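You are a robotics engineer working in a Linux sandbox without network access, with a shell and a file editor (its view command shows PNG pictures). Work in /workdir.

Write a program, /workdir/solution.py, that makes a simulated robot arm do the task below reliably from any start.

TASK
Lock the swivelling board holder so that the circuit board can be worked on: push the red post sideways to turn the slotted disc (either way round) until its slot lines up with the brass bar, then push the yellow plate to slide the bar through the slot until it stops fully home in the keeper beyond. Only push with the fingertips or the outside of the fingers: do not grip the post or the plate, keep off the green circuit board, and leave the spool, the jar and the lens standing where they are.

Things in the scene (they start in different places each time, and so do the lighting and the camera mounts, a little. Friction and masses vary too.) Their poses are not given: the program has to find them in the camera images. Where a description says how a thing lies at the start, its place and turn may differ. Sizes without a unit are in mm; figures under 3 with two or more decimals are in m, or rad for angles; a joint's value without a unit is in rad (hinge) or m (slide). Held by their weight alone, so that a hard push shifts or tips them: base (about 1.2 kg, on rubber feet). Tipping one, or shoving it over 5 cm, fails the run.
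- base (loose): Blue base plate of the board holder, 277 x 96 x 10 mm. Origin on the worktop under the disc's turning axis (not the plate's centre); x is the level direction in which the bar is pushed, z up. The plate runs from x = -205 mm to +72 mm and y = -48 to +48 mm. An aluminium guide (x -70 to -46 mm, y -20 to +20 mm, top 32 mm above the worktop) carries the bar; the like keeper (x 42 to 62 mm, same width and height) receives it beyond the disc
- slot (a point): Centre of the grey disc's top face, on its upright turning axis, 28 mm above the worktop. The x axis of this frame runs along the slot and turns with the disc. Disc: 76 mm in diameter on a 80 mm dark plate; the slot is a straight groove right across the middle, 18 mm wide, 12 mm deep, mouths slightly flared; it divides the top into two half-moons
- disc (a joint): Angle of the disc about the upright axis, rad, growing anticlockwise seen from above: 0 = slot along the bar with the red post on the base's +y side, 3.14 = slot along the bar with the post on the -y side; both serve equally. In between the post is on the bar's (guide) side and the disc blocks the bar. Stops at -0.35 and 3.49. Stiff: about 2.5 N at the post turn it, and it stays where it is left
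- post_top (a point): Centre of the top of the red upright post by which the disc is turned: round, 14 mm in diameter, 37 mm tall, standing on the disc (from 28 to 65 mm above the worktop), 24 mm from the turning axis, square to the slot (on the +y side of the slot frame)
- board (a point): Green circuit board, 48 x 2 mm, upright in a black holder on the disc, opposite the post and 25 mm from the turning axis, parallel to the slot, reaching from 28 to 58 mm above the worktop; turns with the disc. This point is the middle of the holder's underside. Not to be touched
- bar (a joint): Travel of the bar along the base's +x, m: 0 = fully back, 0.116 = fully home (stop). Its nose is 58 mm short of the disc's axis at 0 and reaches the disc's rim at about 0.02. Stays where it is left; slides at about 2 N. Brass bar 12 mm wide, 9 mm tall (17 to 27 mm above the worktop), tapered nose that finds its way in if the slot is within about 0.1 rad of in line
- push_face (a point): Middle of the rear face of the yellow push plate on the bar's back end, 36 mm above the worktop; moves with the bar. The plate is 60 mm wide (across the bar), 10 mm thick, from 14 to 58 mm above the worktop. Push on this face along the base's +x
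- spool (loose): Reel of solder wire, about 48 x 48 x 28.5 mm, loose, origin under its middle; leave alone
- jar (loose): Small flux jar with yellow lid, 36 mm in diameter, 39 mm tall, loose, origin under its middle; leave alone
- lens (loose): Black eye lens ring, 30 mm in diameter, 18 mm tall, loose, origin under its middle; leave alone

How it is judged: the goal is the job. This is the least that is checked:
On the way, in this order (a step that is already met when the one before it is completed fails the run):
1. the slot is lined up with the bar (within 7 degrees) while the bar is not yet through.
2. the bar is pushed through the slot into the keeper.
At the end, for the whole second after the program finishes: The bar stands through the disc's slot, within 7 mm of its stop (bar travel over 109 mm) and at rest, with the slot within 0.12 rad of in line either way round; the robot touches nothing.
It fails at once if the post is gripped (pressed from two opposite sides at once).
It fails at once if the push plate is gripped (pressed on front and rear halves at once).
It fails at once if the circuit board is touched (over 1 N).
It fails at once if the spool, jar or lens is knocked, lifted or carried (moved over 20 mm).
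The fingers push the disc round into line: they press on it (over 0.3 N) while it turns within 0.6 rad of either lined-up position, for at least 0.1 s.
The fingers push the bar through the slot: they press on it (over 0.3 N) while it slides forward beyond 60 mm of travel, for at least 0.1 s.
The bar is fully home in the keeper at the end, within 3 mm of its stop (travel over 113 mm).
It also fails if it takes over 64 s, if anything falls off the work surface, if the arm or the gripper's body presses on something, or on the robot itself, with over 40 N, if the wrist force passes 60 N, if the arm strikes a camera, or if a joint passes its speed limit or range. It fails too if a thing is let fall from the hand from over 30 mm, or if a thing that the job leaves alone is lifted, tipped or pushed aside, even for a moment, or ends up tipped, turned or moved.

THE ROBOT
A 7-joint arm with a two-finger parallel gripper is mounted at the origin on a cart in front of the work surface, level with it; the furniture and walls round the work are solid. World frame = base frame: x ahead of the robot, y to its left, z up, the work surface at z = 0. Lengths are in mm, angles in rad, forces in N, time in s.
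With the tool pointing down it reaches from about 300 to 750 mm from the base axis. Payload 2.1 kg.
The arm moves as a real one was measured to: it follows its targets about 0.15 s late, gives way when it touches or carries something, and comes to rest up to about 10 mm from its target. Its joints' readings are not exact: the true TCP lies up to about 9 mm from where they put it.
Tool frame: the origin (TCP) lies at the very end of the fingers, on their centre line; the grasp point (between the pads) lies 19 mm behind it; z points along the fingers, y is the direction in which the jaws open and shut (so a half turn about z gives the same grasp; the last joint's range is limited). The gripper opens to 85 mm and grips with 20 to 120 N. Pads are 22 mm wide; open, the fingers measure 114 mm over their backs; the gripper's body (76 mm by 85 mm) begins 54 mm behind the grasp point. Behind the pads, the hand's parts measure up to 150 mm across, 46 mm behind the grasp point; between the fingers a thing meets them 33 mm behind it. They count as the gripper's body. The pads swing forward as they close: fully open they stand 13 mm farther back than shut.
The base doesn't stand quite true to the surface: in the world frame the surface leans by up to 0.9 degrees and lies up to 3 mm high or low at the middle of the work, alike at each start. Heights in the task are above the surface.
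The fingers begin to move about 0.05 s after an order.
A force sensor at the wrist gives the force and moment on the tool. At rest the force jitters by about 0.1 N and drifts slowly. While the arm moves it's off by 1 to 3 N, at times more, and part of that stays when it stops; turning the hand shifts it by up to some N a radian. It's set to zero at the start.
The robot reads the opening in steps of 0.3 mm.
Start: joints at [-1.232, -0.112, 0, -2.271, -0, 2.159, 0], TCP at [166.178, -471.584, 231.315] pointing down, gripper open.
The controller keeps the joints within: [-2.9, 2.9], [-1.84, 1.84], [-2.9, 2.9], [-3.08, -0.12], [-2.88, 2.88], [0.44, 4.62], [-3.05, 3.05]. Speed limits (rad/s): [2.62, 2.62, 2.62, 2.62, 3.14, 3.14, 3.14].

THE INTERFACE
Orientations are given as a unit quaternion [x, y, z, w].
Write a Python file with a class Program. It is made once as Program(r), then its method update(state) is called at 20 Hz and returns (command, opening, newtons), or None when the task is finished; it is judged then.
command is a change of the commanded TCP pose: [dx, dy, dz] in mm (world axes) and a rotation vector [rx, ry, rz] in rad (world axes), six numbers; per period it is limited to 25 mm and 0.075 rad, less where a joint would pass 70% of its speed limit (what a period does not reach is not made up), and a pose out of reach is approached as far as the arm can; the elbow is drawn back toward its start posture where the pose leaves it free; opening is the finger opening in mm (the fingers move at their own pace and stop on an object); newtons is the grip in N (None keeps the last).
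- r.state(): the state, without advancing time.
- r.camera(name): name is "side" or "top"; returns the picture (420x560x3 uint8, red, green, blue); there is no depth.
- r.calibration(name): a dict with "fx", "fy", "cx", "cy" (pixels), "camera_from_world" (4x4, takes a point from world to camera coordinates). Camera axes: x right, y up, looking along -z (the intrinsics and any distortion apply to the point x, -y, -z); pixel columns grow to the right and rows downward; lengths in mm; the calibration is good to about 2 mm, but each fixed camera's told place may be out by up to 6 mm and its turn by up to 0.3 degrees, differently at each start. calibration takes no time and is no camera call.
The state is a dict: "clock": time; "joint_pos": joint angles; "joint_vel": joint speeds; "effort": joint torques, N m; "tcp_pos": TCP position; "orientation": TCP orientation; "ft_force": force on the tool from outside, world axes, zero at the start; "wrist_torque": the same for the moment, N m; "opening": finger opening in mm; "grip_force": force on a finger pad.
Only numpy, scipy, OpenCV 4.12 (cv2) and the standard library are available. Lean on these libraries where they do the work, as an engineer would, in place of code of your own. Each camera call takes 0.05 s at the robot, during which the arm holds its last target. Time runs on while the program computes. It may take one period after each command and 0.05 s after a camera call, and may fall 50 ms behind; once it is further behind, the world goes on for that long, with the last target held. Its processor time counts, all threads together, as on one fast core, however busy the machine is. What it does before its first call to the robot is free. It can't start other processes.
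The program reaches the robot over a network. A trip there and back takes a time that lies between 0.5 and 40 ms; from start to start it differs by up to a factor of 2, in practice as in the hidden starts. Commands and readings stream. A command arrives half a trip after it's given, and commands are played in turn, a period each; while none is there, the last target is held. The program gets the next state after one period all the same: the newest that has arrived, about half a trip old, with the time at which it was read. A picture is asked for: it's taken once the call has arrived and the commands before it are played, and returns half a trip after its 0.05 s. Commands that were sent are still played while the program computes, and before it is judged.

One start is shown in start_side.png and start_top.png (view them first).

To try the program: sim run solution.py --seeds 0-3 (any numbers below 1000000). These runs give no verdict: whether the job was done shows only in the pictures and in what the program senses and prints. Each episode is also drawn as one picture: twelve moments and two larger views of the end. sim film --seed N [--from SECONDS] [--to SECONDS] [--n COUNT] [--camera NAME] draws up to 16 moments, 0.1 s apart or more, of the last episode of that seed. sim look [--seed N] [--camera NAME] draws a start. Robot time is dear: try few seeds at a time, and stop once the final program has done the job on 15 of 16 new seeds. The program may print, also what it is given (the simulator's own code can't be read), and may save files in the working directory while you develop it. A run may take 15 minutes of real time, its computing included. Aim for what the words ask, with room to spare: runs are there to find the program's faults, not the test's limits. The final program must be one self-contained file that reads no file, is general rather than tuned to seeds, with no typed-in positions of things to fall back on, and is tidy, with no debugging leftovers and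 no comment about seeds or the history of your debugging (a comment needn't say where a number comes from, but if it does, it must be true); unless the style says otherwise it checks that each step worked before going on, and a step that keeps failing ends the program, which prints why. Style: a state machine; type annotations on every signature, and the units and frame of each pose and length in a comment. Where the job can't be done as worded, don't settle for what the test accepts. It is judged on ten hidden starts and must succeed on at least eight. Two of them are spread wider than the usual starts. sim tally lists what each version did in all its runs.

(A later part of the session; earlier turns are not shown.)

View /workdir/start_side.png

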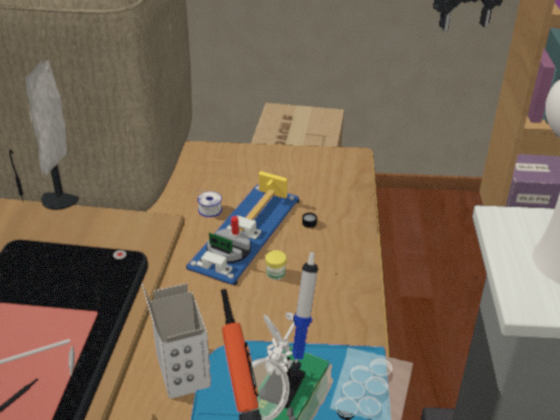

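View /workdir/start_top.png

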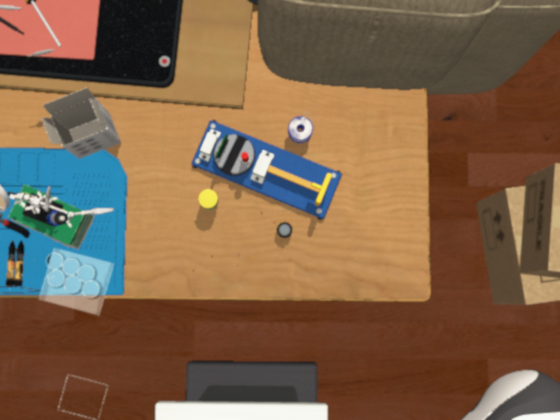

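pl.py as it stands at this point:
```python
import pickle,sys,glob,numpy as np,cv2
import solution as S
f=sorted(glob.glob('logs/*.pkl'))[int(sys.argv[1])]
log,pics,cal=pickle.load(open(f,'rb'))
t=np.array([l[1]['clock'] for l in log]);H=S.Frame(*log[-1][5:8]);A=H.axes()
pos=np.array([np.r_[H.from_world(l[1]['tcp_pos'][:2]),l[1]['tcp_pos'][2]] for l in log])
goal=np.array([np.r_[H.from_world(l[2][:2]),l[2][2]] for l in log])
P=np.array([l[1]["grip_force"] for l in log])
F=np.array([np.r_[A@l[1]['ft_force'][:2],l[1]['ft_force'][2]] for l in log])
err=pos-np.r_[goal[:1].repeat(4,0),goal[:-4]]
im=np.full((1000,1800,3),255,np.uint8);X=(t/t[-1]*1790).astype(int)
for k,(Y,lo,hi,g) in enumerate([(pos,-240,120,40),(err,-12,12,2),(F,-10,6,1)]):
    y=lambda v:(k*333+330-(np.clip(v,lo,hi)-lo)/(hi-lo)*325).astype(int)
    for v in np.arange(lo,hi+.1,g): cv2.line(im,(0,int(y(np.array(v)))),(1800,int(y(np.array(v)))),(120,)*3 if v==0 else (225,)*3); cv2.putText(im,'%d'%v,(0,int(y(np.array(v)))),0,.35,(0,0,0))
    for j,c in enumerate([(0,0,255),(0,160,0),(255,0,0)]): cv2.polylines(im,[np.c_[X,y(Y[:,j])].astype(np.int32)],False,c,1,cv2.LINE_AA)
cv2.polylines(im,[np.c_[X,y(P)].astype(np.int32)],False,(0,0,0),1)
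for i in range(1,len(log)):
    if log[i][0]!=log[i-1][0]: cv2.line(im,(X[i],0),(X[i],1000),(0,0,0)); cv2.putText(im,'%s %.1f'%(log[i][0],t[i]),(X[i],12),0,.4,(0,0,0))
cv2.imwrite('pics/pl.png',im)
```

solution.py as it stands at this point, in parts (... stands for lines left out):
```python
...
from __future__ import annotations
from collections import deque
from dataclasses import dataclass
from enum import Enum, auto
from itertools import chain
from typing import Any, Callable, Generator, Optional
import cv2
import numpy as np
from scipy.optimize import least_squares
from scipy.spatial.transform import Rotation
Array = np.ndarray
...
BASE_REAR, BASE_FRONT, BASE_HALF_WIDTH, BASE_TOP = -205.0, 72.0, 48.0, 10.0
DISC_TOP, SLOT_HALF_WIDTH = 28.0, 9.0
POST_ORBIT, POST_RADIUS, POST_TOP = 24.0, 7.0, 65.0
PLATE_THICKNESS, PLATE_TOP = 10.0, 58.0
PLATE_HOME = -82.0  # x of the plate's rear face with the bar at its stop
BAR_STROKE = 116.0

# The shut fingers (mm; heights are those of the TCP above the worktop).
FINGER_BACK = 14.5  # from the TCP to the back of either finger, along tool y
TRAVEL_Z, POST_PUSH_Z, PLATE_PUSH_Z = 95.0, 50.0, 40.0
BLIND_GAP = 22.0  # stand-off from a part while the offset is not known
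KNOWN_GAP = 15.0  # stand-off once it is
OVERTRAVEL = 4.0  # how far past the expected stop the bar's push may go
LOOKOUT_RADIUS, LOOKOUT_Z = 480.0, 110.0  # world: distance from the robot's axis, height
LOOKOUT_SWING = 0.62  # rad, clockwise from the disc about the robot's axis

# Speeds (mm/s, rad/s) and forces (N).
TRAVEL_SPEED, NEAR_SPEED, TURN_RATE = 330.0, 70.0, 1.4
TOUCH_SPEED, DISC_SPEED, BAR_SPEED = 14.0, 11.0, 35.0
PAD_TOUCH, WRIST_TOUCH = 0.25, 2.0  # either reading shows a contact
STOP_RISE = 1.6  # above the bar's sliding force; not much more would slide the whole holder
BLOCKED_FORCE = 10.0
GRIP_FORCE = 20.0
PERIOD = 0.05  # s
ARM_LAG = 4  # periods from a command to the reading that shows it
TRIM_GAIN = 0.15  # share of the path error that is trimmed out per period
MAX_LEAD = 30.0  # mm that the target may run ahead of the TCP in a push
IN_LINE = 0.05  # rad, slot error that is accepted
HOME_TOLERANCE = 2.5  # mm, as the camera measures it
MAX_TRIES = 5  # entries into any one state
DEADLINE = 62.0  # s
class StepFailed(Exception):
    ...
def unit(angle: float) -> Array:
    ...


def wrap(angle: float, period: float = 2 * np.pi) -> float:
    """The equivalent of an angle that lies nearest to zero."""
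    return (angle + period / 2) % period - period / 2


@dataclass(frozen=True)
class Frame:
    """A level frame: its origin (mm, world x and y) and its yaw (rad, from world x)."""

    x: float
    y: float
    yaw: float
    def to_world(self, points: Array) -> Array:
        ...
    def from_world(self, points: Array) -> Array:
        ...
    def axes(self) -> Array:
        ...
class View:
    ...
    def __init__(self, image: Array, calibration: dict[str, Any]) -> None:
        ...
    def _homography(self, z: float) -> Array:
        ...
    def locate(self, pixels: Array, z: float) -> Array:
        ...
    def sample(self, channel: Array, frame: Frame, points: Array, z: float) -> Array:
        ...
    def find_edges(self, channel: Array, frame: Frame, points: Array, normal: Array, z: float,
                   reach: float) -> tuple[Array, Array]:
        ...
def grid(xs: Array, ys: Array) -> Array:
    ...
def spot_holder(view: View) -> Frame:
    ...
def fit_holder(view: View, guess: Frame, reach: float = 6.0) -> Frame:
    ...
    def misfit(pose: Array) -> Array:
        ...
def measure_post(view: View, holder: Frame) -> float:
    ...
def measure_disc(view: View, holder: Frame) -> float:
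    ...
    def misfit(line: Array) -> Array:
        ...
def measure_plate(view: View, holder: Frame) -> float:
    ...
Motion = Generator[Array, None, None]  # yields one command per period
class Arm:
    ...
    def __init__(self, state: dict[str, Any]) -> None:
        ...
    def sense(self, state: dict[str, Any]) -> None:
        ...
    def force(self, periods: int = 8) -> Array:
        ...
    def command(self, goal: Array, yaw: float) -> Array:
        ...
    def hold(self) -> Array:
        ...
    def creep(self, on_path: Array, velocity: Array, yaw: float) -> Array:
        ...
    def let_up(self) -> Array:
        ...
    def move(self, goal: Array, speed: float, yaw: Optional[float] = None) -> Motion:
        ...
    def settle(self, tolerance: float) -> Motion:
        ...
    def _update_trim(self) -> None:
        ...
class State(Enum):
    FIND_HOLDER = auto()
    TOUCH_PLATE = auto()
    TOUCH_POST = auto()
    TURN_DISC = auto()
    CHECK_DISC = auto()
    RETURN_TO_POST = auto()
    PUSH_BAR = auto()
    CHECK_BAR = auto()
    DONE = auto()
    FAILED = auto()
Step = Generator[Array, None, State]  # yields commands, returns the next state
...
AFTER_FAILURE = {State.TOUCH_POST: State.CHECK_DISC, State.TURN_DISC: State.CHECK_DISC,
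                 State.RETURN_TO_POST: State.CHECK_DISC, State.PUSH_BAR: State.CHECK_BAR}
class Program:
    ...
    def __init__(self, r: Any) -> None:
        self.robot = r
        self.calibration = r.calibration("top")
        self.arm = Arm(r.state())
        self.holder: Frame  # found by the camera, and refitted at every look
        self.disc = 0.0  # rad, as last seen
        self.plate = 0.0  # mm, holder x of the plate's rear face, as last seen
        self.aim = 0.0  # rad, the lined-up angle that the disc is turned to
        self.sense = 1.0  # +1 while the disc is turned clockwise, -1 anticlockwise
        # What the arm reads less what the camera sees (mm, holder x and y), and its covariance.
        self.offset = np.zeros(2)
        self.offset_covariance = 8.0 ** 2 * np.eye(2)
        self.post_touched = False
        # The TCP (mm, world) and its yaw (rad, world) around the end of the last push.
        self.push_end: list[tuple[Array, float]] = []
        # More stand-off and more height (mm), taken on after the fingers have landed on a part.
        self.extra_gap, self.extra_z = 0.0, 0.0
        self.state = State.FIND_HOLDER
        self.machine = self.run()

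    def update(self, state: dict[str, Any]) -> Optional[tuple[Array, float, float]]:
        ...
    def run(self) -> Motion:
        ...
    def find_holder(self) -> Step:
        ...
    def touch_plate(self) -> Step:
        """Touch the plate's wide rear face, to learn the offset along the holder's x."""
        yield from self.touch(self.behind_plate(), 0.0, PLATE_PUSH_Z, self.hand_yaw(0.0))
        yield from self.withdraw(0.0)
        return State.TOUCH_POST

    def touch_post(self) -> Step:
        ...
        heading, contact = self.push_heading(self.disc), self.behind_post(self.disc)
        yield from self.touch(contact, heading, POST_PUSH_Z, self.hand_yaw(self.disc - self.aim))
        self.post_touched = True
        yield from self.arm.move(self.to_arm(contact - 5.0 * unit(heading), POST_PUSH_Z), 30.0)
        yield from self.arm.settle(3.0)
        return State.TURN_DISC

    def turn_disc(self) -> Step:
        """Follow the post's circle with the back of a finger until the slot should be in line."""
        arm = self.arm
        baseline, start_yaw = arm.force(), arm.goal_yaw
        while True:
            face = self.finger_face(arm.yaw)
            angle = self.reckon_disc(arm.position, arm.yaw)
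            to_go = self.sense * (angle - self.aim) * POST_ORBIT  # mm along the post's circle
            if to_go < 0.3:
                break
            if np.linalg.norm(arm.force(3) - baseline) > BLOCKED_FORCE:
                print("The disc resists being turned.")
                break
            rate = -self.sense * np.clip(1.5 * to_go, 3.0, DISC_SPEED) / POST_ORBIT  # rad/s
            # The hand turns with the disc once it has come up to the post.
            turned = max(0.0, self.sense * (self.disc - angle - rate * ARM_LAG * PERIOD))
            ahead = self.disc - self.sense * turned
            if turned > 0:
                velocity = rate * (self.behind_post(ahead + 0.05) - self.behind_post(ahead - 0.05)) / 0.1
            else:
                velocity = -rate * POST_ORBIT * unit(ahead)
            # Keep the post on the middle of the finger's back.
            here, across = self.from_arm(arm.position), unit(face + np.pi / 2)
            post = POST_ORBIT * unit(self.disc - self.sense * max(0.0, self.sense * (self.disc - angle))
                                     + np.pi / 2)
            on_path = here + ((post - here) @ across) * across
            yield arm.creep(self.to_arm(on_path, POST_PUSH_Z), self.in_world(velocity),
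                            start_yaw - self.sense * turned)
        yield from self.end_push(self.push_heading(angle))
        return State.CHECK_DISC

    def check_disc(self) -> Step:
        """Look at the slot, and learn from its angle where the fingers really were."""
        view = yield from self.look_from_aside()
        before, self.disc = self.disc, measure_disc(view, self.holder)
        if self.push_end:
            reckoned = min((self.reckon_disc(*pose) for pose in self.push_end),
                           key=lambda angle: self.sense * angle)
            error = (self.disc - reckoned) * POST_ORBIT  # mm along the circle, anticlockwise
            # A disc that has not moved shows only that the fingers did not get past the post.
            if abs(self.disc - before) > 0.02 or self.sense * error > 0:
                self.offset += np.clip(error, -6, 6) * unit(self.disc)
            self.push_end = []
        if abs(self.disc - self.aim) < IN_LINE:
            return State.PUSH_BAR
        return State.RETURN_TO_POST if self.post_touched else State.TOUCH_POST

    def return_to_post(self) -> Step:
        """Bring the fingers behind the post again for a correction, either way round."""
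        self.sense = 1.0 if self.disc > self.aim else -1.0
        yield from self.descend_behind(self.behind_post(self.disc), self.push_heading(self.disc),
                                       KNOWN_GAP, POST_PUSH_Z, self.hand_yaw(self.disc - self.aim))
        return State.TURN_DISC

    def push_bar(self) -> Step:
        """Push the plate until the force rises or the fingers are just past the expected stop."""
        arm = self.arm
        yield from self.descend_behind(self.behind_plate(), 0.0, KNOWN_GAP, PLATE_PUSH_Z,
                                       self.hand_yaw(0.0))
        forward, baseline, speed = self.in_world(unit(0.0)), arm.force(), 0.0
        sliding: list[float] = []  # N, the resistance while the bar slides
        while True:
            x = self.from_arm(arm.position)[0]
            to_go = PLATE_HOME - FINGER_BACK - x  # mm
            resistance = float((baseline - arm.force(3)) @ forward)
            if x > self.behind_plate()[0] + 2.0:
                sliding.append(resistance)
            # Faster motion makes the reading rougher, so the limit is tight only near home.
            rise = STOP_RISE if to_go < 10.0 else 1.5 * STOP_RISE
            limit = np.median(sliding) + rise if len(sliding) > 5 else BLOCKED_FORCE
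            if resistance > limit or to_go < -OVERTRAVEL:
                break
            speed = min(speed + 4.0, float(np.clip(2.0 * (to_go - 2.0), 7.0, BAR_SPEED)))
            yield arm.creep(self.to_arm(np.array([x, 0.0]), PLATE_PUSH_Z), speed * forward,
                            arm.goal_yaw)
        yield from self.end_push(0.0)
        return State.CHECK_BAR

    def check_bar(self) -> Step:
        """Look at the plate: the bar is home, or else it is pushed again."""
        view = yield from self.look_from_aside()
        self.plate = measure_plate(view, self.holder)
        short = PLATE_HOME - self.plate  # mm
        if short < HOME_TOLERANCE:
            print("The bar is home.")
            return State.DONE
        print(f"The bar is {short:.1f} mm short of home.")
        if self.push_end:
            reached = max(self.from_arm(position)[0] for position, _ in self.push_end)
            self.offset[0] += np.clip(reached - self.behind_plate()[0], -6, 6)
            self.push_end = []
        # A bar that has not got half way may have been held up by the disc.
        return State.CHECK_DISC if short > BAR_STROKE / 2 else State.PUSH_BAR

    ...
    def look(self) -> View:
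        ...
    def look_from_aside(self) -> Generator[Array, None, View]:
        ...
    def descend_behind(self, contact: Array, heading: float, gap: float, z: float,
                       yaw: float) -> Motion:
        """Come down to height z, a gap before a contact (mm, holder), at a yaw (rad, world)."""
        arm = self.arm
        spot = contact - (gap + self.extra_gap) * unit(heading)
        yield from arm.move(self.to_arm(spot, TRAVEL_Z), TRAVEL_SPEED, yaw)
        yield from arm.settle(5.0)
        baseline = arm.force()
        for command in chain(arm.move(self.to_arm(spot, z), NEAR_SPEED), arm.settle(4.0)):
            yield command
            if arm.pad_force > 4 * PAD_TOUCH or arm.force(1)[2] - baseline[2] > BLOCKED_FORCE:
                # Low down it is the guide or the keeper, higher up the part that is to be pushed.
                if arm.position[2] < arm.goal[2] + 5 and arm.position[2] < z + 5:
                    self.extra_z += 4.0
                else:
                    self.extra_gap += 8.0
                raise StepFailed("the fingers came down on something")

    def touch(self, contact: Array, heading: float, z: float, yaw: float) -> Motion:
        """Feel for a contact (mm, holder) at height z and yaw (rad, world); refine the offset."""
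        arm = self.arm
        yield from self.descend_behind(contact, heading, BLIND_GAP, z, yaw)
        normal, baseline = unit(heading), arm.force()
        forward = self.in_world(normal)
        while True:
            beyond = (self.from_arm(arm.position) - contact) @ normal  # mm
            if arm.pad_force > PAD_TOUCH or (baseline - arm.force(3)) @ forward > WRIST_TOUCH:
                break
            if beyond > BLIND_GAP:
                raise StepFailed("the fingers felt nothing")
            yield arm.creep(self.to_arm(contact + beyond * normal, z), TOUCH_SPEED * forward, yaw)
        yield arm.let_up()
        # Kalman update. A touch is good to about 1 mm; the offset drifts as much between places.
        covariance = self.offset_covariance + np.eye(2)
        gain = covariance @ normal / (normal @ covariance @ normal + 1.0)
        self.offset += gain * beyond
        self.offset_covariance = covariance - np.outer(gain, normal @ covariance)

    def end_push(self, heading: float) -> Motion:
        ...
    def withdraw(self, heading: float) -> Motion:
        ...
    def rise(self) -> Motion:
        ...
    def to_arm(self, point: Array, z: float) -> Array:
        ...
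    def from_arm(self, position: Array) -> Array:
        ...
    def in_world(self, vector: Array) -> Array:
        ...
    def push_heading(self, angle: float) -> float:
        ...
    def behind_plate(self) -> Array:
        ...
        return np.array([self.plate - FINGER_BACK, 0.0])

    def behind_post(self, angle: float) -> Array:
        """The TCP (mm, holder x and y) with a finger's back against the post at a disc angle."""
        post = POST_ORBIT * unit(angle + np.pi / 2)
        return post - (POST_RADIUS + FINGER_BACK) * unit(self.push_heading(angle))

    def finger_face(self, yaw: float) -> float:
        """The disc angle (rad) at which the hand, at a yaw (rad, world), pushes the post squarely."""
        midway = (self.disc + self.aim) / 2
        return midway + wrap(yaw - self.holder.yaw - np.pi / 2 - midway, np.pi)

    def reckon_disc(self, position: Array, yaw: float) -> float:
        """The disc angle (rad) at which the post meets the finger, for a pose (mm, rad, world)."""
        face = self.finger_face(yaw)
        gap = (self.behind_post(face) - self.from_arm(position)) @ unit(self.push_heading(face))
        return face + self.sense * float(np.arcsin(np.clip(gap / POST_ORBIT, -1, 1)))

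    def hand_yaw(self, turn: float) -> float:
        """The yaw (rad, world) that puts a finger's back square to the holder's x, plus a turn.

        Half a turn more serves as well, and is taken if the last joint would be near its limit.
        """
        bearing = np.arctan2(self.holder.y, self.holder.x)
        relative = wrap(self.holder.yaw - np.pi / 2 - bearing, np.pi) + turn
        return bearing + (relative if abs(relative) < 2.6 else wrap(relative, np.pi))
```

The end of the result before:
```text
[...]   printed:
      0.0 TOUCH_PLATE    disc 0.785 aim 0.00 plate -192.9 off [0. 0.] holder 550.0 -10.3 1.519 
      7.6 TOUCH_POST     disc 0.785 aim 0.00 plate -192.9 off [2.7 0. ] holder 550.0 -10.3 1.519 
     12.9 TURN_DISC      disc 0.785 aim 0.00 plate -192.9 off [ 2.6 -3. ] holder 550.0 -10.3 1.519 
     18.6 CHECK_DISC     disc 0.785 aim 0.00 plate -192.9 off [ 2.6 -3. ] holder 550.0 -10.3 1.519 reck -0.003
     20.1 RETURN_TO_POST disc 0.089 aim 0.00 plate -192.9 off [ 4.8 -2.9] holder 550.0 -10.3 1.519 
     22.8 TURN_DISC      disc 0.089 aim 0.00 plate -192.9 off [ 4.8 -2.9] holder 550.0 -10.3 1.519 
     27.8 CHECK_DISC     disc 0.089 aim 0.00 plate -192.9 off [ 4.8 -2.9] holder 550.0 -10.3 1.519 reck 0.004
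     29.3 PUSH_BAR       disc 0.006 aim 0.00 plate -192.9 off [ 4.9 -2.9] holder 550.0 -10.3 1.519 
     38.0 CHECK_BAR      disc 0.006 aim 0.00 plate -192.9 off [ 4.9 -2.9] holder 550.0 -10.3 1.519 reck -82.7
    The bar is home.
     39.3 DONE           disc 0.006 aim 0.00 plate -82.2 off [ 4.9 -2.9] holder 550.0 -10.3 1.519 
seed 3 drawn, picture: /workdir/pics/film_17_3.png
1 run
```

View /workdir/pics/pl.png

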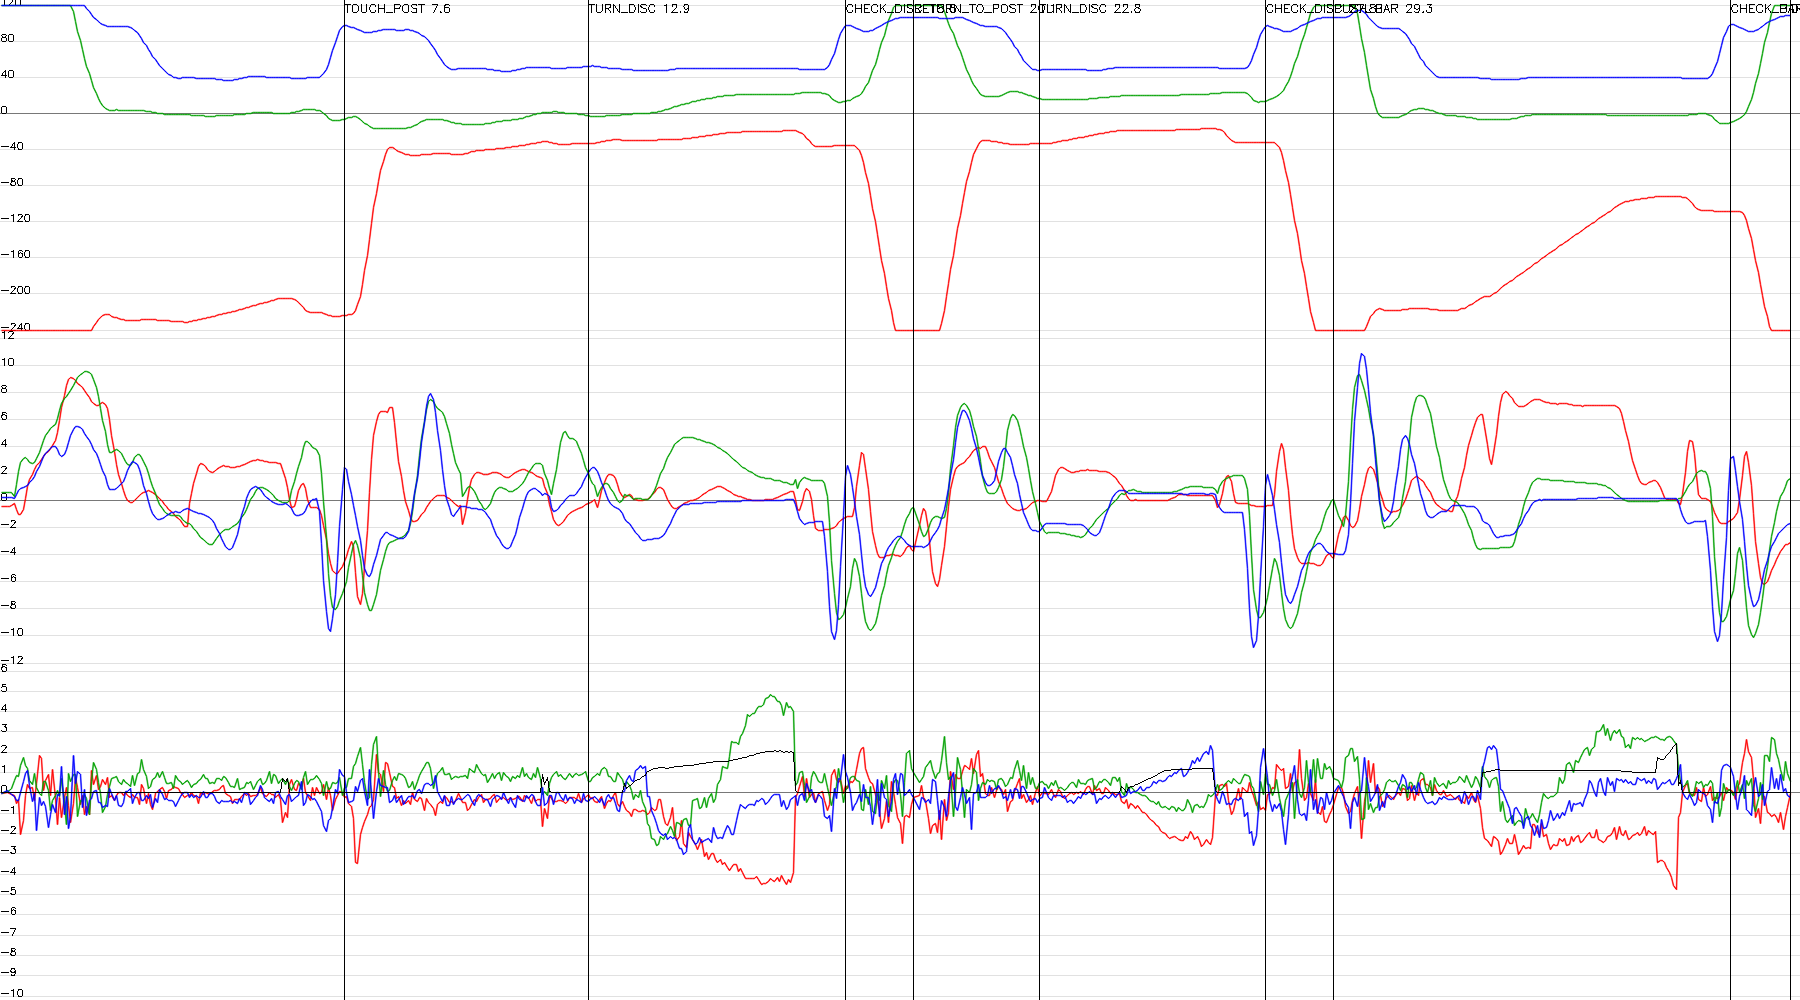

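```bash
cd /workdir; sim run dbg.py --seeds 0-1 | grep -v drawn;  sim run dbg.py --seeds 7 | grep -v drawn; sim run dbg.py --seeds 9-10 | grep -v drawn
```

```text
seed 0: ran (29.43 s)
  peaks (forces smoothed over 0.04 s; joint_speed as a share of its limit): {'wrist_N': 5.38, 'joint_speed': 0.55}
  printed:
      0.0 TOUCH_PLATE    disc 2.179 aim 3.14 plate -187.8 off [0. 0.] holder 569.5 -136.2 0.389 
      6.7 TOUCH_POST     disc 2.179 aim 3.14 plate -187.8 off [1.5 0. ] holder 569.5 -136.2 0.389 
     12.0 TURN_DISC      disc 2.179 aim 3.14 plate -187.8 off [ 1.6 -4.7] holder 569.5 -136.2 0.389 
     16.9 CHECK_DISC     disc 2.179 aim 3.14 plate -187.8 off [ 1.6 -4.7] holder 569.5 -136.2 0.389 reck 3.161
     18.5 PUSH_BAR       disc 3.150 aim 3.14 plate -187.8 off [ 1.9 -4.7] holder 569.5 -136.2 0.389 
     26.8 CHECK_BAR      disc 3.150 aim 3.14 plate -187.8 off [ 1.9 -4.7] holder 569.5 -136.2 0.389 reck -82.2
    The bar is home.
     28.1 DONE           disc 3.150 aim 3.14 plate -83.1 off [ 1.9 -4.7] holder 569.4 -136.2 0.389 
seed 1: ran (39.01 s)
  peaks (forces smoothed over 0.04 s; joint_speed as a share of its limit): {'wrist_N': 5.82, 'joint_speed': 0.31}
  printed:
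      0.0 TOUCH_PLATE    disc 1.205 aim 0.00 plate -192.6 off [0. 0.] holder 562.3 109.2 1.222 
      7.2 TOUCH_POST     disc 1.205 aim 0.00 plate -192.6 off [-4.9  0. ] holder 562.3 109.2 1.222 
     12.6 TURN_DISC      disc 1.205 aim 0.00 plate -192.6 off [ -5.  -10.4] holder 562.3 109.2 1.222 
     18.0 CHECK_DISC     disc 1.205 aim 0.00 plate -192.6 off [ -5.  -10.4] holder 562.3 109.2 1.222 reck -0.011
     19.6 RETURN_TO_POST disc 0.081 aim 0.00 plate -192.6 off [ -2.8 -10.2] holder 562.3 109.2 1.223 
     22.4 TURN_DISC      disc 0.081 aim 0.00 plate -192.6 off [ -2.8 -10.2] holder 562.3 109.2 1.223 
     26.4 CHECK_DISC     disc 0.081 aim 0.00 plate -192.6 off [ -2.8 -10.2] holder 562.3 109.2 1.223 reck -0.007
     27.9 PUSH_BAR       disc 0.009 aim 0.00 plate -192.6 off [ -2.5 -10.2] holder 562.3 109.2 1.223 
     36.4 CHECK_BAR      disc 0.009 aim 0.00 plate -192.6 off [ -2.5 -10.2] holder 562.3 109.2 1.223 reck -82.4
    The bar is home.
     37.6 DONE           disc 0.009 aim 0.00 plate -83.3 off [ -2.5 -10.2] holder 562.3 109.2 1.222 
2 run
seed 7: ran (32.45 s)
  peaks (forces smoothed over 0.04 s; joint_speed as a share of its limit): {'wrist_N': 5.4, 'joint_speed': 0.35}
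  printed:
      0.0 TOUCH_PLATE    disc 1.183 aim 0.00 plate -187.7 off [0. 0.] holder 621.7 -62.7 0.489 
      7.2 TOUCH_POST     disc 1.183 aim 0.00 plate -187.7 off [1.9 0. ] holder 621.7 -62.7 0.489 
     12.7 TURN_DISC      disc 1.183 aim 0.00 plate -187.7 off [ 1.8 -3.5] holder 621.7 -62.7 0.489 
     19.1 CHECK_DISC     disc 1.183 aim 0.00 plate -187.7 off [ 1.8 -3.5] holder 621.7 -62.7 0.489 reck 0.004
     20.8 PUSH_BAR       disc 0.032 aim 0.00 plate -187.7 off [ 2.5 -3.4] holder 621.7 -62.7 0.489 
     29.7 CHECK_BAR      disc 0.032 aim 0.00 plate -187.7 off [ 2.5 -3.4] holder 621.7 -62.7 0.489 reck -81.6
    The bar is home.
     31.1 DONE           disc 0.032 aim 0.00 plate -83.8 off [ 2.5 -3.4] holder 621.7 -62.7 0.489 
1 run
seed 9: ran (41.56 s)
  peaks (forces smoothed over 0.04 s; joint_speed as a share of its limit): {'wrist_N': 5.17, 'joint_speed': 0.52}
  printed:
      0.0 TOUCH_PLATE    disc 1.991 aim 3.14 plate -187.2 off [0. 0.] holder 595.9 1.8 1.671 
      7.2 TOUCH_POST     disc 1.991 aim 3.14 plate -187.2 off [-4.2  0. ] holder 595.9 1.8 1.671 
     11.9 TURN_DISC      disc 1.991 aim 3.14 plate -187.2 off [-4.2  0. ] holder 595.9 1.8 1.671 
     18.0 CHECK_DISC     disc 1.991 aim 3.14 plate -187.2 off [-4.2  0. ] holder 595.9 1.8 1.671 reck 3.144
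     19.7 RETURN_TO_POST disc 3.066 aim 3.14 plate -187.2 off [-2.3 -0.1] holder 595.9 1.8 1.671 
     22.7 TURN_DISC      disc 3.066 aim 3.14 plate -187.2 off [-2.3 -0.1] holder 595.9 1.8 1.671 
     27.9 CHECK_DISC     disc 3.066 aim 3.14 plate -187.2 off [-2.3 -0.1] holder 595.9 1.8 1.671 reck 3.137
     29.7 PUSH_BAR       disc 3.142 aim 3.14 plate -187.2 off [-2.4 -0.1] holder 595.9 1.8 1.671 
     38.7 CHECK_BAR      disc 3.142 aim 3.14 plate -187.2 off [-2.4 -0.1] holder 595.9 1.8 1.671 reck -82.6
    The bar is home.
     40.2 DONE           disc 3.142 aim 3.14 plate -82.3 off [-2.4 -0.1] holder 595.9 1.8 1.671 
seed 10: ran (39.62 s)
  peaks (forces smoothed over 0.04 s; joint_speed as a share of its limit): {'wrist_N': 5.23, 'joint_speed': 0.55}
  printed:
      0.0 TOUCH_PLATE    disc 1.597 aim 3.14 plate -196.4 off [0. 0.] holder 524.8 118.0 1.233 
      7.4 TOUCH_POST     disc 1.597 aim 3.14 plate -196.4 off [-1.5  0. ] holder 524.8 118.0 1.233 
     13.0 TURN_DISC      disc 1.597 aim 3.14 plate -196.4 off [-1.5 -6.9] holder 524.8 118.0 1.233 
     18.9 CHECK_DISC     disc 1.597 aim 3.14 plate -196.4 off [-1.5 -6.9] holder 524.8 118.0 1.233 reck 3.150
     20.4 RETURN_TO_POST disc 3.058 aim 3.14 plate -196.4 off [ 1.1 -7.1] holder 524.6 117.7 1.233 
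     23.1 TURN_DISC      disc 3.058 aim 3.14 plate -196.4 off [ 1.1 -7.1] holder 524.6 117.7 1.233 
     27.3 CHECK_DISC     disc 3.058 aim 3.14 plate -196.4 off [ 1.1 -7.1] holder 524.6 117.7 1.233 reck 3.140
     28.8 PUSH_BAR       disc 3.148 aim 3.14 plate -196.4 off [ 0.9 -7.1] holder 524.7 117.7 1.233 
     37.1 CHECK_BAR      disc 3.148 aim 3.14 plate -196.4 off [ 0.9 -7.1] holder 524.7 117.7 1.233 reck -82.3
    The bar is home.
     38.2 DONE           disc 3.148 aim 3.14 plate -82.5 off [ 0.9 -7.1] holder 524.7 117.7 1.233 
2 run
```

```bash
cd /workdir; cat > an4.py <<'E'
import pickle,glob,sys,numpy as np,solution as S
np.set_printoptions(precision=1,suppress=True,linewidth=220)
for f in sorted(glob.glob('logs/*.pkl'))[-int(sys.argv[1]):]:
    log,pics,cal=pickle.load(open(f,'rb'));H=S.Frame(*log[5][5:8]);print('holder %.0f %.0f %.2f'%log[5][5:8],'q7max %.2f'%max(abs(l[1]['joint_pos'][6]) for l in log))
    P=np.array([l[1]['grip_force'] for l in log]);on=P>0.1
    from scipy.ndimage import label,binary_closing
    lab,n=label(binary_closing(on,np.ones(4))|on)
    for k in range(1,n+1):
        i=np.where(lab==k)[0];g=lambda j:np.r_[H.from_world(log[j][1]['tcp_pos'][:2]),log[j][1]['tcp_pos'][2]]
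        X=np.array([g(j) for j in i]);F=np.array([np.linalg.norm(log[j][1]['ft_force']) for j in i])
        print('   %-14s t %.1f-%.1f'%(log[i[0]][0],log[i[0]][1]['clock'],log[i[-1]][1]['clock']),X[0],X[-1],'xrange %.1f %.1f z %.0f-%.0f'%(X[:,0].min(),X[:,0].max(),X[:,2].min(),X[:,2].max()),'pad med %.1f max %.1f F %.1f'%(np.median(P[i]),P[i].max(),F.max()))
E
python3 an4.py 6
```

```bash
cd /workdir; ls -t pics/film* | head -3
```

```text
holder 550 -10 1.52 q7max 0.78
   TOUCH_PLATE    t 6.2-6.3 [-204.6   -0.1   39.7] [-204.6   -0.1   39.7] xrange -204.6 -204.6 z 40-40 pad med 0.7 max 0.7 F 1.6
   TOUCH_POST     t 11.9-12.0 [-31.6   0.6  50.4] [-31.6   0.6  50.5] xrange -31.6 -31.6 z 50-50 pad med 0.7 max 0.9 F 1.7
   TURN_DISC      t 13.7-17.5 [-29.7  -1.1  48.7] [-19.2  21.7  49.7] xrange -30.4 -18.8 z 47-50 pad med 1.5 max 2.1 F 6.5
   TURN_DISC      t 24.6-26.6 [-19.   19.3  50.7] [-16.8  21.5  50.5] xrange -19.1 -16.8 z 50-51 pad med 1.1 max 1.2 F 3.4
   PUSH_BAR       t 32.5-36.9 [-204.    -6.4   38.5] [-92.6  -2.7  39.5] xrange -204.0 -92.3 z 37-40 pad med 1.1 max 2.4 F 5.4
holder 569 -136 0.39 q7max 1.89
   TOUCH_PLATE    t 5.4-5.5 [-200.8   -0.3   39.6] [-200.7   -0.4   39.5] xrange -200.8 -200.6 z 39-40 pad med 1.0 max 1.2 F 3.0
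   TOUCH_POST     t 10.9-11.1 [-28.2   1.   49.9] [-27.9   1.   49.8] xrange -28.2 -27.9 z 50-50 pad med 1.0 max 1.4 F 2.3
   TURN_DISC      t 12.9-15.7 [-33.1  -2.9  51.2] [-19.6 -27.2  49.3] xrange -33.6 -19.4 z 49-52 pad med 1.7 max 2.0 F 5.4
   PUSH_BAR       t 21.6-25.6 [-200.2   -5.3   41.5] [-95.1  -4.6  40.1] xrange -200.2 -94.8 z 39-42 pad med 1.1 max 2.3 F 5.4
holder 562 109 1.22 q7max 0.69
   TOUCH_PLATE    t 5.9-6.0 [-212.    -1.3   39. ] [-212.    -1.3   39. ] xrange -212.0 -212.0 z 39-39 pad med 0.6 max 1.1 F 1.5
   TOUCH_POST     t 11.5-11.6 [-39.4 -20.4  51.1] [-39.4 -20.4  51. ] xrange -39.6 -39.4 z 51-51 pad med 1.0 max 1.0 F 2.6
   TURN_DISC      t 13.6-16.9 [-36.  -21.7  46.5] [-26.6  12.2  49.3] xrange -38.6 -26.2 z 46-51 pad med 1.7 max 2.1 F 4.5
   TURN_DISC      t 24.0-25.3 [-26.   11.7  50. ] [-24.3  13.   49.7] xrange -26.0 -24.1 z 50-50 pad med 1.4 max 1.6 F 3.5
   PUSH_BAR       t 31.2-35.2 [-210.9  -10.7   38.9] [-99.6 -11.   40. ] xrange -210.9 -99.4 z 39-41 pad med 1.1 max 2.4 F 3.9
holder 622 -63 0.49 q7max 0.96
   TOUCH_PLATE    t 5.8-6.0 [-200.3   -0.6   39.9] [-200.2   -0.8   39.7] xrange -200.3 -200.1 z 40-40 pad med 0.8 max 1.0 F 2.4
   TOUCH_POST     t 11.7-11.8 [-30.4 -13.6  50.9] [-30.4 -13.6  50.9] xrange -30.4 -30.4 z 51-51 pad med 0.6 max 0.8 F 1.0
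   TURN_DISC      t 13.2-17.9 [-28.7 -14.2  51.2] [-19.8  21.5  50.6] xrange -29.3 -19.8 z 47-51 pad med 1.2 max 1.6 F 5.3
   PUSH_BAR       t 24.2-28.4 [-199.8   -3.3   41.6] [-94.   -3.6  40.1] xrange -199.8 -93.6 z 39-42 pad med 1.1 max 2.3 F 5.5
holder 525 118 1.23 q7max 2.11
   TOUCH_PLATE    t 6.0-6.1 [-212.5   -0.9   39. ] [-212.4   -0.9   39. ] xrange -212.5 -212.4 z 39-39 pad med 0.6 max 1.1 F 2.1
   TOUCH_POST     t 12.4-12.6 [-25.8  13.9  49.9] [-25.6  13.9  49.7] xrange -25.8 -25.6 z 50-50 pad med 0.8 max 1.4 F 3.8
   TURN_DISC      t 13.6-17.8 [-26.1  13.6  49.6] [-23.2 -30.6  49.9] xrange -35.0 -22.8 z 50-53 pad med 1.8 max 2.0 F 6.1
   TURN_DISC      t 24.7-26.2 [-23.3 -29.1  51.1] [-21.  -31.5  50. ] xrange -23.3 -20.9 z 50-51 pad med 1.1 max 1.2 F 3.7
   PUSH_BAR       t 31.8-35.9 [-211.5   -7.5   38.6] [-96.6  -7.7  39.9] xrange -211.5 -96.3 z 39-42 pad med 1.1 max 2.1 F 5.3
holder 596 2 1.67 q7max 0.98
   TOUCH_PLATE    t 5.9-6.0 [-205.9    0.9   40.7] [-205.9    0.9   40.7] xrange -205.9 -205.9 z 41-41 pad med 0.6 max 0.7 F 1.0
   TOUCH_POST     t 11.3-11.5 [-35.2   9.7  49.9] [-35.2   9.5  49.8] xrange -35.2 -35.1 z 50-50 pad med 1.1 max 1.3 F 3.4
   TURN_DISC      t 12.6-16.8 [-34.7   9.5  49.7] [-25.6 -24.3  50. ] xrange -36.0 -25.6 z 50-53 pad med 1.5 max 1.9 F 4.4
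   TURN_DISC      t 24.7-26.8 [-26.  -24.3  49. ] [-24.1 -24.3  50.7] xrange -26.0 -23.9 z 49-51 pad med 1.1 max 1.6 F 4.0
   PUSH_BAR       t 33.3-37.6 [-205.3   -3.4   35.6] [-99.8   0.3  39.5] xrange -205.3 -99.5 z 36-41 pad med 1.1 max 2.5 F 3.9
```

```text
pics/film_22_10.png
pics/film_22_9.png
pics/film_20_7.png
```

```bash
cd /workdir; cat > edit2.py <<'E'
s=open('solution.py').read()
def rep(a,b):
    global s
    assert s.count(a)==1,a
    s=s.replace(a,b)
def cut(a,b,new):
    global s
    i=s.index(a);j=s.index(b,i);s=s[:i]+new+s[j:]
rep("OVERTRAVEL = 4.0","OVERTRAVEL = 6.0")
rep('''        # The TCP (mm, world) and its yaw (rad, world) around the end of the last push.
        self.push_end: list[tuple[Array, float]] = []
''','')
cut("    def turn_disc(","    def return_to_post(",'''    def turn_disc(self) -> Step:
        """Follow the post's circle with the back of a finger until the slot should be in line."""
        arm = self.arm
        baseline, start_yaw = arm.force(), arm.goal_yaw
        yield from self.meet(self.behind_post(self.disc), self.push_heading(self.disc), POST_PUSH_Z)
        while True:
            face, angle = self.reckon_disc()
            to_go = self.sense * (angle - self.aim) * POST_ORBIT  # mm along the post's circle
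            if to_go < 0:
                break
            if np.linalg.norm(arm.force(3) - baseline) > BLOCKED_FORCE:
                raise StepFailed("the disc resists being turned")
            rate = -self.sense * np.clip(1.5 * to_go, 3.0, DISC_SPEED) / POST_ORBIT  # rad/s
            ahead = angle + rate * ARM_LAG * PERIOD  # rad, by the time this command shows
            velocity = rate * (self.behind_post(ahead + 0.01) - self.behind_post(ahead)) / 0.01
            # Keep the post on the middle of the finger's back, and turn the hand with the disc.
            here, across = self.from_arm(arm.position), unit(face + np.pi / 2)
            on_path = here + ((post_at(angle) - here) @ across) * across
            yield arm.creep(self.to_arm(on_path, POST_PUSH_Z), self.in_world(velocity),
                            start_yaw + ahead - self.disc)
        yield from self.withdraw(self.push_heading(angle))
        return State.CHECK_DISC

    def check_disc(self) -> Step:
        """Look at the slot: it is in line, or else the disc is turned again."""
        view = yield from self.look_from_aside()
        self.disc = measure_disc(view, self.holder)
        if abs(self.disc - self.aim) < IN_LINE:
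            return State.PUSH_BAR
        print(f"The slot is {abs(self.disc - self.aim):.2f} rad out of line.")
        return State.RETURN_TO_POST if self.post_touched else State.TOUCH_POST

''')
rep('''        forward, baseline, speed = self.in_world(unit(0.0)), arm.force(), 0.0
''','''        forward, baseline, speed = self.in_world(unit(0.0)), arm.force(), TOUCH_SPEED
        yield from self.meet(self.behind_plate(), 0.0, PLATE_PUSH_Z)
''')
rep("        yield from self.end_push(0.0)\n","        yield from self.withdraw(0.0)\n")
cut("        if self.push_end:\n            reached","        # A bar that","")
cut("    def touch(self","    def rise(",'''    def feel(self, contact: Array, heading: float, z: float) -> Generator[Array, None, float]:
        """Creep up to a contact (mm, holder) at height z; return how far past it (mm) it is felt."""
        arm = self.arm
        normal, baseline = unit(heading), arm.force()
        forward = self.in_world(normal)
        while True:
            beyond = float((self.from_arm(arm.position) - contact) @ normal)
            if arm.pad_force > PAD_TOUCH or (baseline - arm.force(3)) @ forward > WRIST_TOUCH:
                return beyond
            if beyond > BLIND_GAP:
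                raise StepFailed("the fingers felt nothing")
            yield arm.creep(self.to_arm(contact + beyond * normal, z), TOUCH_SPEED * forward,
                            arm.goal_yaw)

    def touch(self, contact: Array, heading: float, z: float, yaw: float) -> Motion:
        """Refine the offset by a touch at a contact (mm, holder), height z and yaw (rad, world)."""
        yield from self.descend_behind(contact, heading, BLIND_GAP, z, yaw)
        beyond = yield from self.feel(contact, heading, z)
        yield self.arm.let_up()
        # Kalman update. A touch is good to about 1 mm; the offset drifts as much between places.
        normal, covariance = unit(heading), self.offset_covariance + np.eye(2)
        gain = covariance @ normal / (normal @ covariance @ normal + 1.0)
        self.offset += gain * beyond
        self.offset_covariance = covariance - np.outer(gain, normal @ covariance)

    def meet(self, contact: Array, heading: float, z: float) -> Motion:
        """Begin a push at a contact (mm, holder) and height z, measuring it from where it is felt."""
        beyond = yield from self.feel(contact, heading, z)
        self.offset += beyond * unit(heading)

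    def withdraw(self, heading: float) -> Motion:
        """Stop pushing, back away from the part, then rise."""
        arm = self.arm
        yield arm.let_up()
        yield from arm.move(arm.goal - KNOWN_GAP * self.in_world(unit(heading)), NEAR_SPEED)
        yield from arm.settle(6.0)
        yield from self.rise()

''')
rep('''        post = POST_ORBIT * unit(angle + np.pi / 2)
        return post - (''','''        return post_at(angle) - (''')
cut("    def finger_face(","    def hand_yaw(",'''    def reckon_disc(self) -> tuple[float, float]:
        """Disc angles (rad): the one the finger is square to, and the one it has pushed up to."""
        midway = (self.disc + self.aim) / 2
        face = midway + wrap(self.arm.yaw - self.holder.yaw - np.pi / 2 - midway, np.pi)
        here = self.from_arm(self.arm.position)
        gap = (self.behind_post(face) - here) @ unit(self.push_heading(face))  # mm
        return face, face + self.sense * float(np.arcsin(np.clip(gap / POST_ORBIT, -1, 1)))

''')
rep('''@dataclass(frozen=True)''','''def post_at(angle: float) -> Array:
    """The post's axis (mm, holder x and y) at a disc angle (rad)."""
    return POST_ORBIT * unit(angle + np.pi / 2)


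@dataclass(frozen=True)''')
rep("if arm.position[2] < arm.goal[2] + 5 and arm.position[2] < z + 5:","if arm.position[2] < z + 5:")
open('solution.py','w').write(s)
w=open('wrap.txt').read()
w=''.join(l for l in w.splitlines(True) if 's.push_end' not in l);open('wrap.txt','w').write(w)
E
python3 edit2.py
cat > stress.txt <<'E'
_Q=Program
class Program(_Q):
    # forced faults: extra 9 mm offset error each way, overshoot on the first turn, first bar push cut short
    def __init__(s,r):
        super().__init__(r); s.offset+=(9,9); s.n=0; s.m=0
    def turn_disc(s):
        aim=s.aim
        if s.n==0: s.aim-=s.sense*0.17
        s.n+=1
        out=yield from super().turn_disc(); s.aim=aim; return out
    def push_bar(s):
        global OVERTRAVEL
        OVERTRAVEL=-3 if s.m==0 else 6; s.m+=1
        return (yield from super().push_bar())
E
cat solution.py wrap.txt stress.txt > dbg2.py; sim run dbg2.py --seeds 5; python3 an4.py 1; python3 pl.py -1
```

View /workdir/pics/pl.png

```text
seed 5: ran (51.7 s)
  peaks (forces smoothed over 0.04 s; joint_speed as a share of its limit): {'wrist_N': 9.37, 'joint_speed': 0.29}
  printed:
      0.0 TOUCH_PLATE    disc 0.704 aim 0.00 plate -193.4 off [9. 9.] holder 531.3 -17.4 1.089 
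      6.5 TOUCH_POST     disc 0.704 aim 0.00 plate -193.4 off [0.6 9. ] holder 531.3 -17.4 1.089 
     11.6 TURN_DISC      disc 0.704 aim -0.17 plate -193.4 off [0.5 6.2] holder 531.3 -17.4 1.089 
     15.8 CHECK_DISC     disc 0.704 aim 0.00 plate -193.4 off [-2.9  3.3] holder 531.3 -17.4 1.089 
    The slot is 0.17 rad out of line.
     17.3 RETURN_TO_POST disc 0.171 aim 0.00 plate -193.4 off [-2.9  3.3] holder 531.0 -17.8 1.089 
     20.0 TURN_DISC      disc 0.171 aim 0.00 plate -193.4 off [-2.9  3.3] holder 531.0 -17.8 1.089 
     24.0 CHECK_DISC     disc 0.171 aim 0.00 plate -193.4 off [2.3 4.2] holder 531.0 -17.8 1.089 
    The slot is 0.06 rad out of line.
     25.5 RETURN_TO_POST disc 0.063 aim 0.00 plate -193.4 off [2.3 4.2] holder 531.0 -17.8 1.089 
     28.3 TURN_DISC      disc 0.063 aim 0.00 plate -193.4 off [2.3 4.2] holder 531.0 -17.8 1.089 
     31.6 CHECK_DISC     disc 0.063 aim 0.00 plate -193.4 off [3.7 4.3] holder 531.0 -17.8 1.089 
     33.1 PUSH_BAR       disc 0.007 aim 0.00 plate -193.4 off [3.7 4.3] holder 531.0 -17.8 1.089 
     41.4 CHECK_BAR      disc 0.007 aim 0.00 plate -193.4 off [1.1 4.3] holder 531.0 -17.8 1.089 
    The bar is 3.5 mm short of home.
     42.5 PUSH_BAR       disc 0.007 aim 0.00 plate -85.5 off [1.1 4.3] holder 531.1 -17.7 1.089 
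     49.2 CHECK_BAR      disc 0.007 aim 0.00 plate -85.5 off [2.3 4.3] holder 531.1 -17.7 1.089 
    The bar is home.
     50.3 DONE           disc 0.007 aim 0.00 plate -82.3 off [2.3 4.3] holder 531.1 -17.7 1.089 
seed 5 drawn, picture: /workdir/pics/film_23_5.png
1 run
holder 531 -17 1.09 q7max 0.59
   TOUCH_PLATE    t 5.1-5.2 [-207.4    8.    38.5] [-207.3    8.    38.4] xrange -207.4 -207.2 z 38-38 pad med 0.8 max 1.0 F 1.9
   TOUCH_POST     t 10.7-10.8 [-33.4  12.8  50.3] [-32.8  13.5  50.1] xrange -33.4 -32.8 z 50-50 pad med 0.3 max 0.9 F 2.6
   TURN_DISC      t 11.8-14.7 [-35.7   8.4  52.1] [-20.4  30.5  47.7] xrange -35.7 -19.8 z 47-52 pad med 2.6 max 3.2 F 10.4
   TURN_DISC      t 21.5-22.9 [-23.3  23.4  49.4] [-19.5  27.4  49.6] xrange -23.4 -19.2 z 49-50 pad med 1.2 max 1.8 F 4.5
   TURN_DISC      t 29.5-30.5 [-19.7  26.3  49.8] [-17.8  27.6  49.5] xrange -19.7 -17.6 z 49-50 pad med 1.5 max 1.8 F 5.0
   PUSH_BAR       t 36.4-40.2 [-207.2    2.5   38.8] [-98.2   2.8  39.9] xrange -207.2 -98.1 z 39-43 pad med 1.1 max 1.1 F 4.6
   PUSH_BAR       t 46.6-48.0 [-98.1   4.   40.1] [-94.7   4.3  40.4] xrange -98.1 -94.3 z 40-40 pad med 1.0 max 2.5 F 5.9
```

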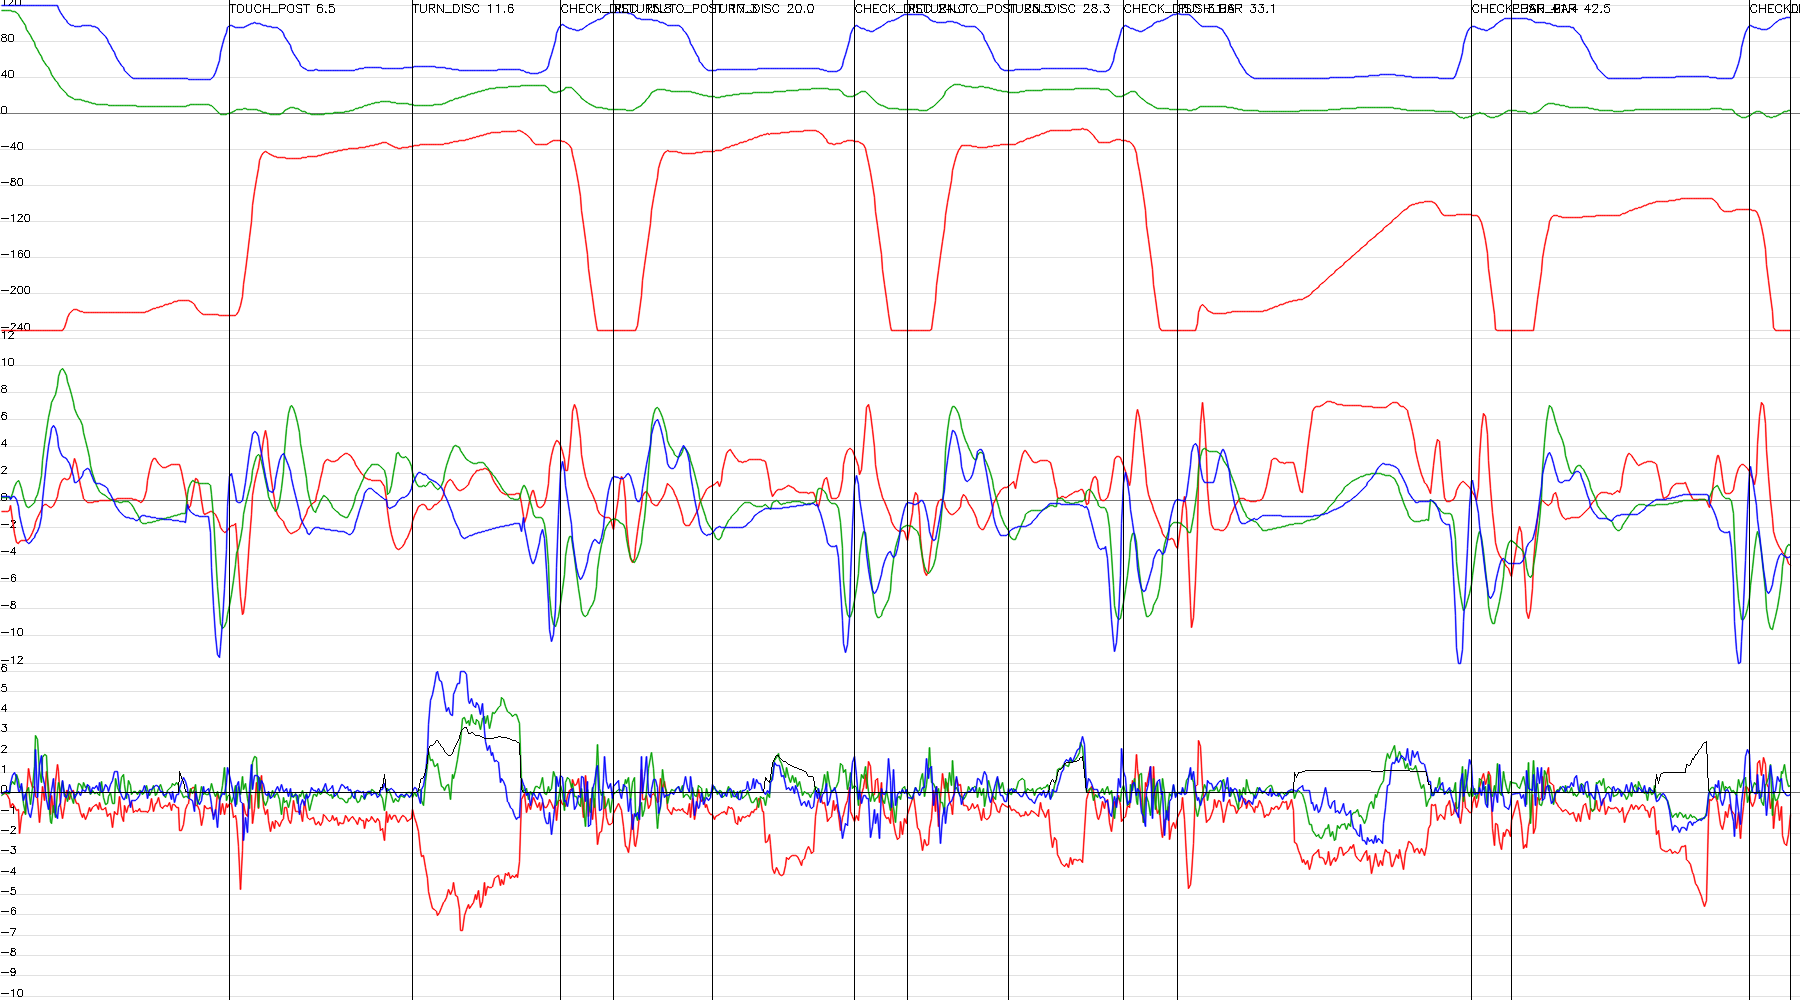

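```bash
cd /workdir; cat > prof.txt <<'E'
class Program(Program):
    def run(s):
        yield from s.find_holder(); a=s.arm; s.offset[:]=(-1,1.5)
        h=s.disc-np.pi/2; n=unit(h); l=unit(h+np.pi/2); post=post_at(s.disc)
        for name,turn,t,pts in (('back',h,14.5,[(0,50),(4,50),(7,50),(10,50),(13,50),(-4,50),(-7,50),(-10,50),(-13,50),(0,58),(0,42)]),('side',h+np.pi/2,11,[(0,50),(5,50),(9,50),(13,50),(-5,50),(-9,50),(-13,50),(0,58),(0,42)])):
            yield from s.descend_behind(post-(7+t)*n,h,12,50,s.hand_yaw(turn))
            for d,z in pts:
                c=post-(7+t)*n+d*l
                yield from a.move(s.to_arm(c-6*n,z),70); yield from a.settle(3)
                b=yield from s.feel(c,h,z)
                p=s.from_arm(a.position)-post
                print(name,'lat %.1f z %.1f thick %.1f pad %.1f'%(p@l,a.position[2],-p@n-7,a.pad_force))
                yield a.let_up()
                yield from a.move(a.goal-7*s.in_world(n),70)
            yield from s.withdraw(h)
E
cat solution.py prof.txt > prof.py; sim run prof.py --seeds 2
```

```text
seed 2: ran (45.18 s)
  peaks (forces smoothed over 0.04 s; joint_speed as a share of its limit): {'wrist_N': 4.06, 'joint_speed': 0.42}
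  printed:
    back lat -1.5 z 48.3 thick 16.0 pad 1.3
    back lat 4.0 z 49.8 thick 16.0 pad 0.5
    back lat 6.5 z 49.8 thick 15.1 pad 1.0
    back lat 12.4 z 50.2 thick 6.5 pad 0.4
    back lat 14.1 z 52.3 thick 1.9 pad 0.3
    back lat -4.6 z 49.7 thick 15.8 pad 1.7
    back lat -6.6 z 51.1 thick 16.0 pad 0.4
    back lat -9.5 z 50.6 thick 15.7 pad 1.9
    back lat -12.4 z 50.9 thick 15.4 pad 1.5
    back lat 0.5 z 58.4 thick 15.7 pad 0.4
    back lat -0.8 z 41.3 thick 16.4 pad 0.4
    side lat -0.2 z 49.9 thick 13.1 pad 1.6
    side lat 4.9 z 50.5 thick 12.9 pad 0.5
    side lat 9.3 z 50.4 thick 9.4 pad 0.9
    side lat 14.7 z 50.5 thick 7.4 pad 0.3
    side lat -5.8 z 49.6 thick 13.1 pad 1.1
    side lat -8.5 z 51.3 thick 13.1 pad 1.0
    side lat -13.6 z 49.4 thick 12.1 pad 1.6
    side lat 0.4 z 58.5 thick 13.0 pad 1.2
    side lat -0.8 z 41.2 thick 13.1 pad 2.5
seed 2 drawn, picture: /workdir/pics/film_24_2.png
1 run
```

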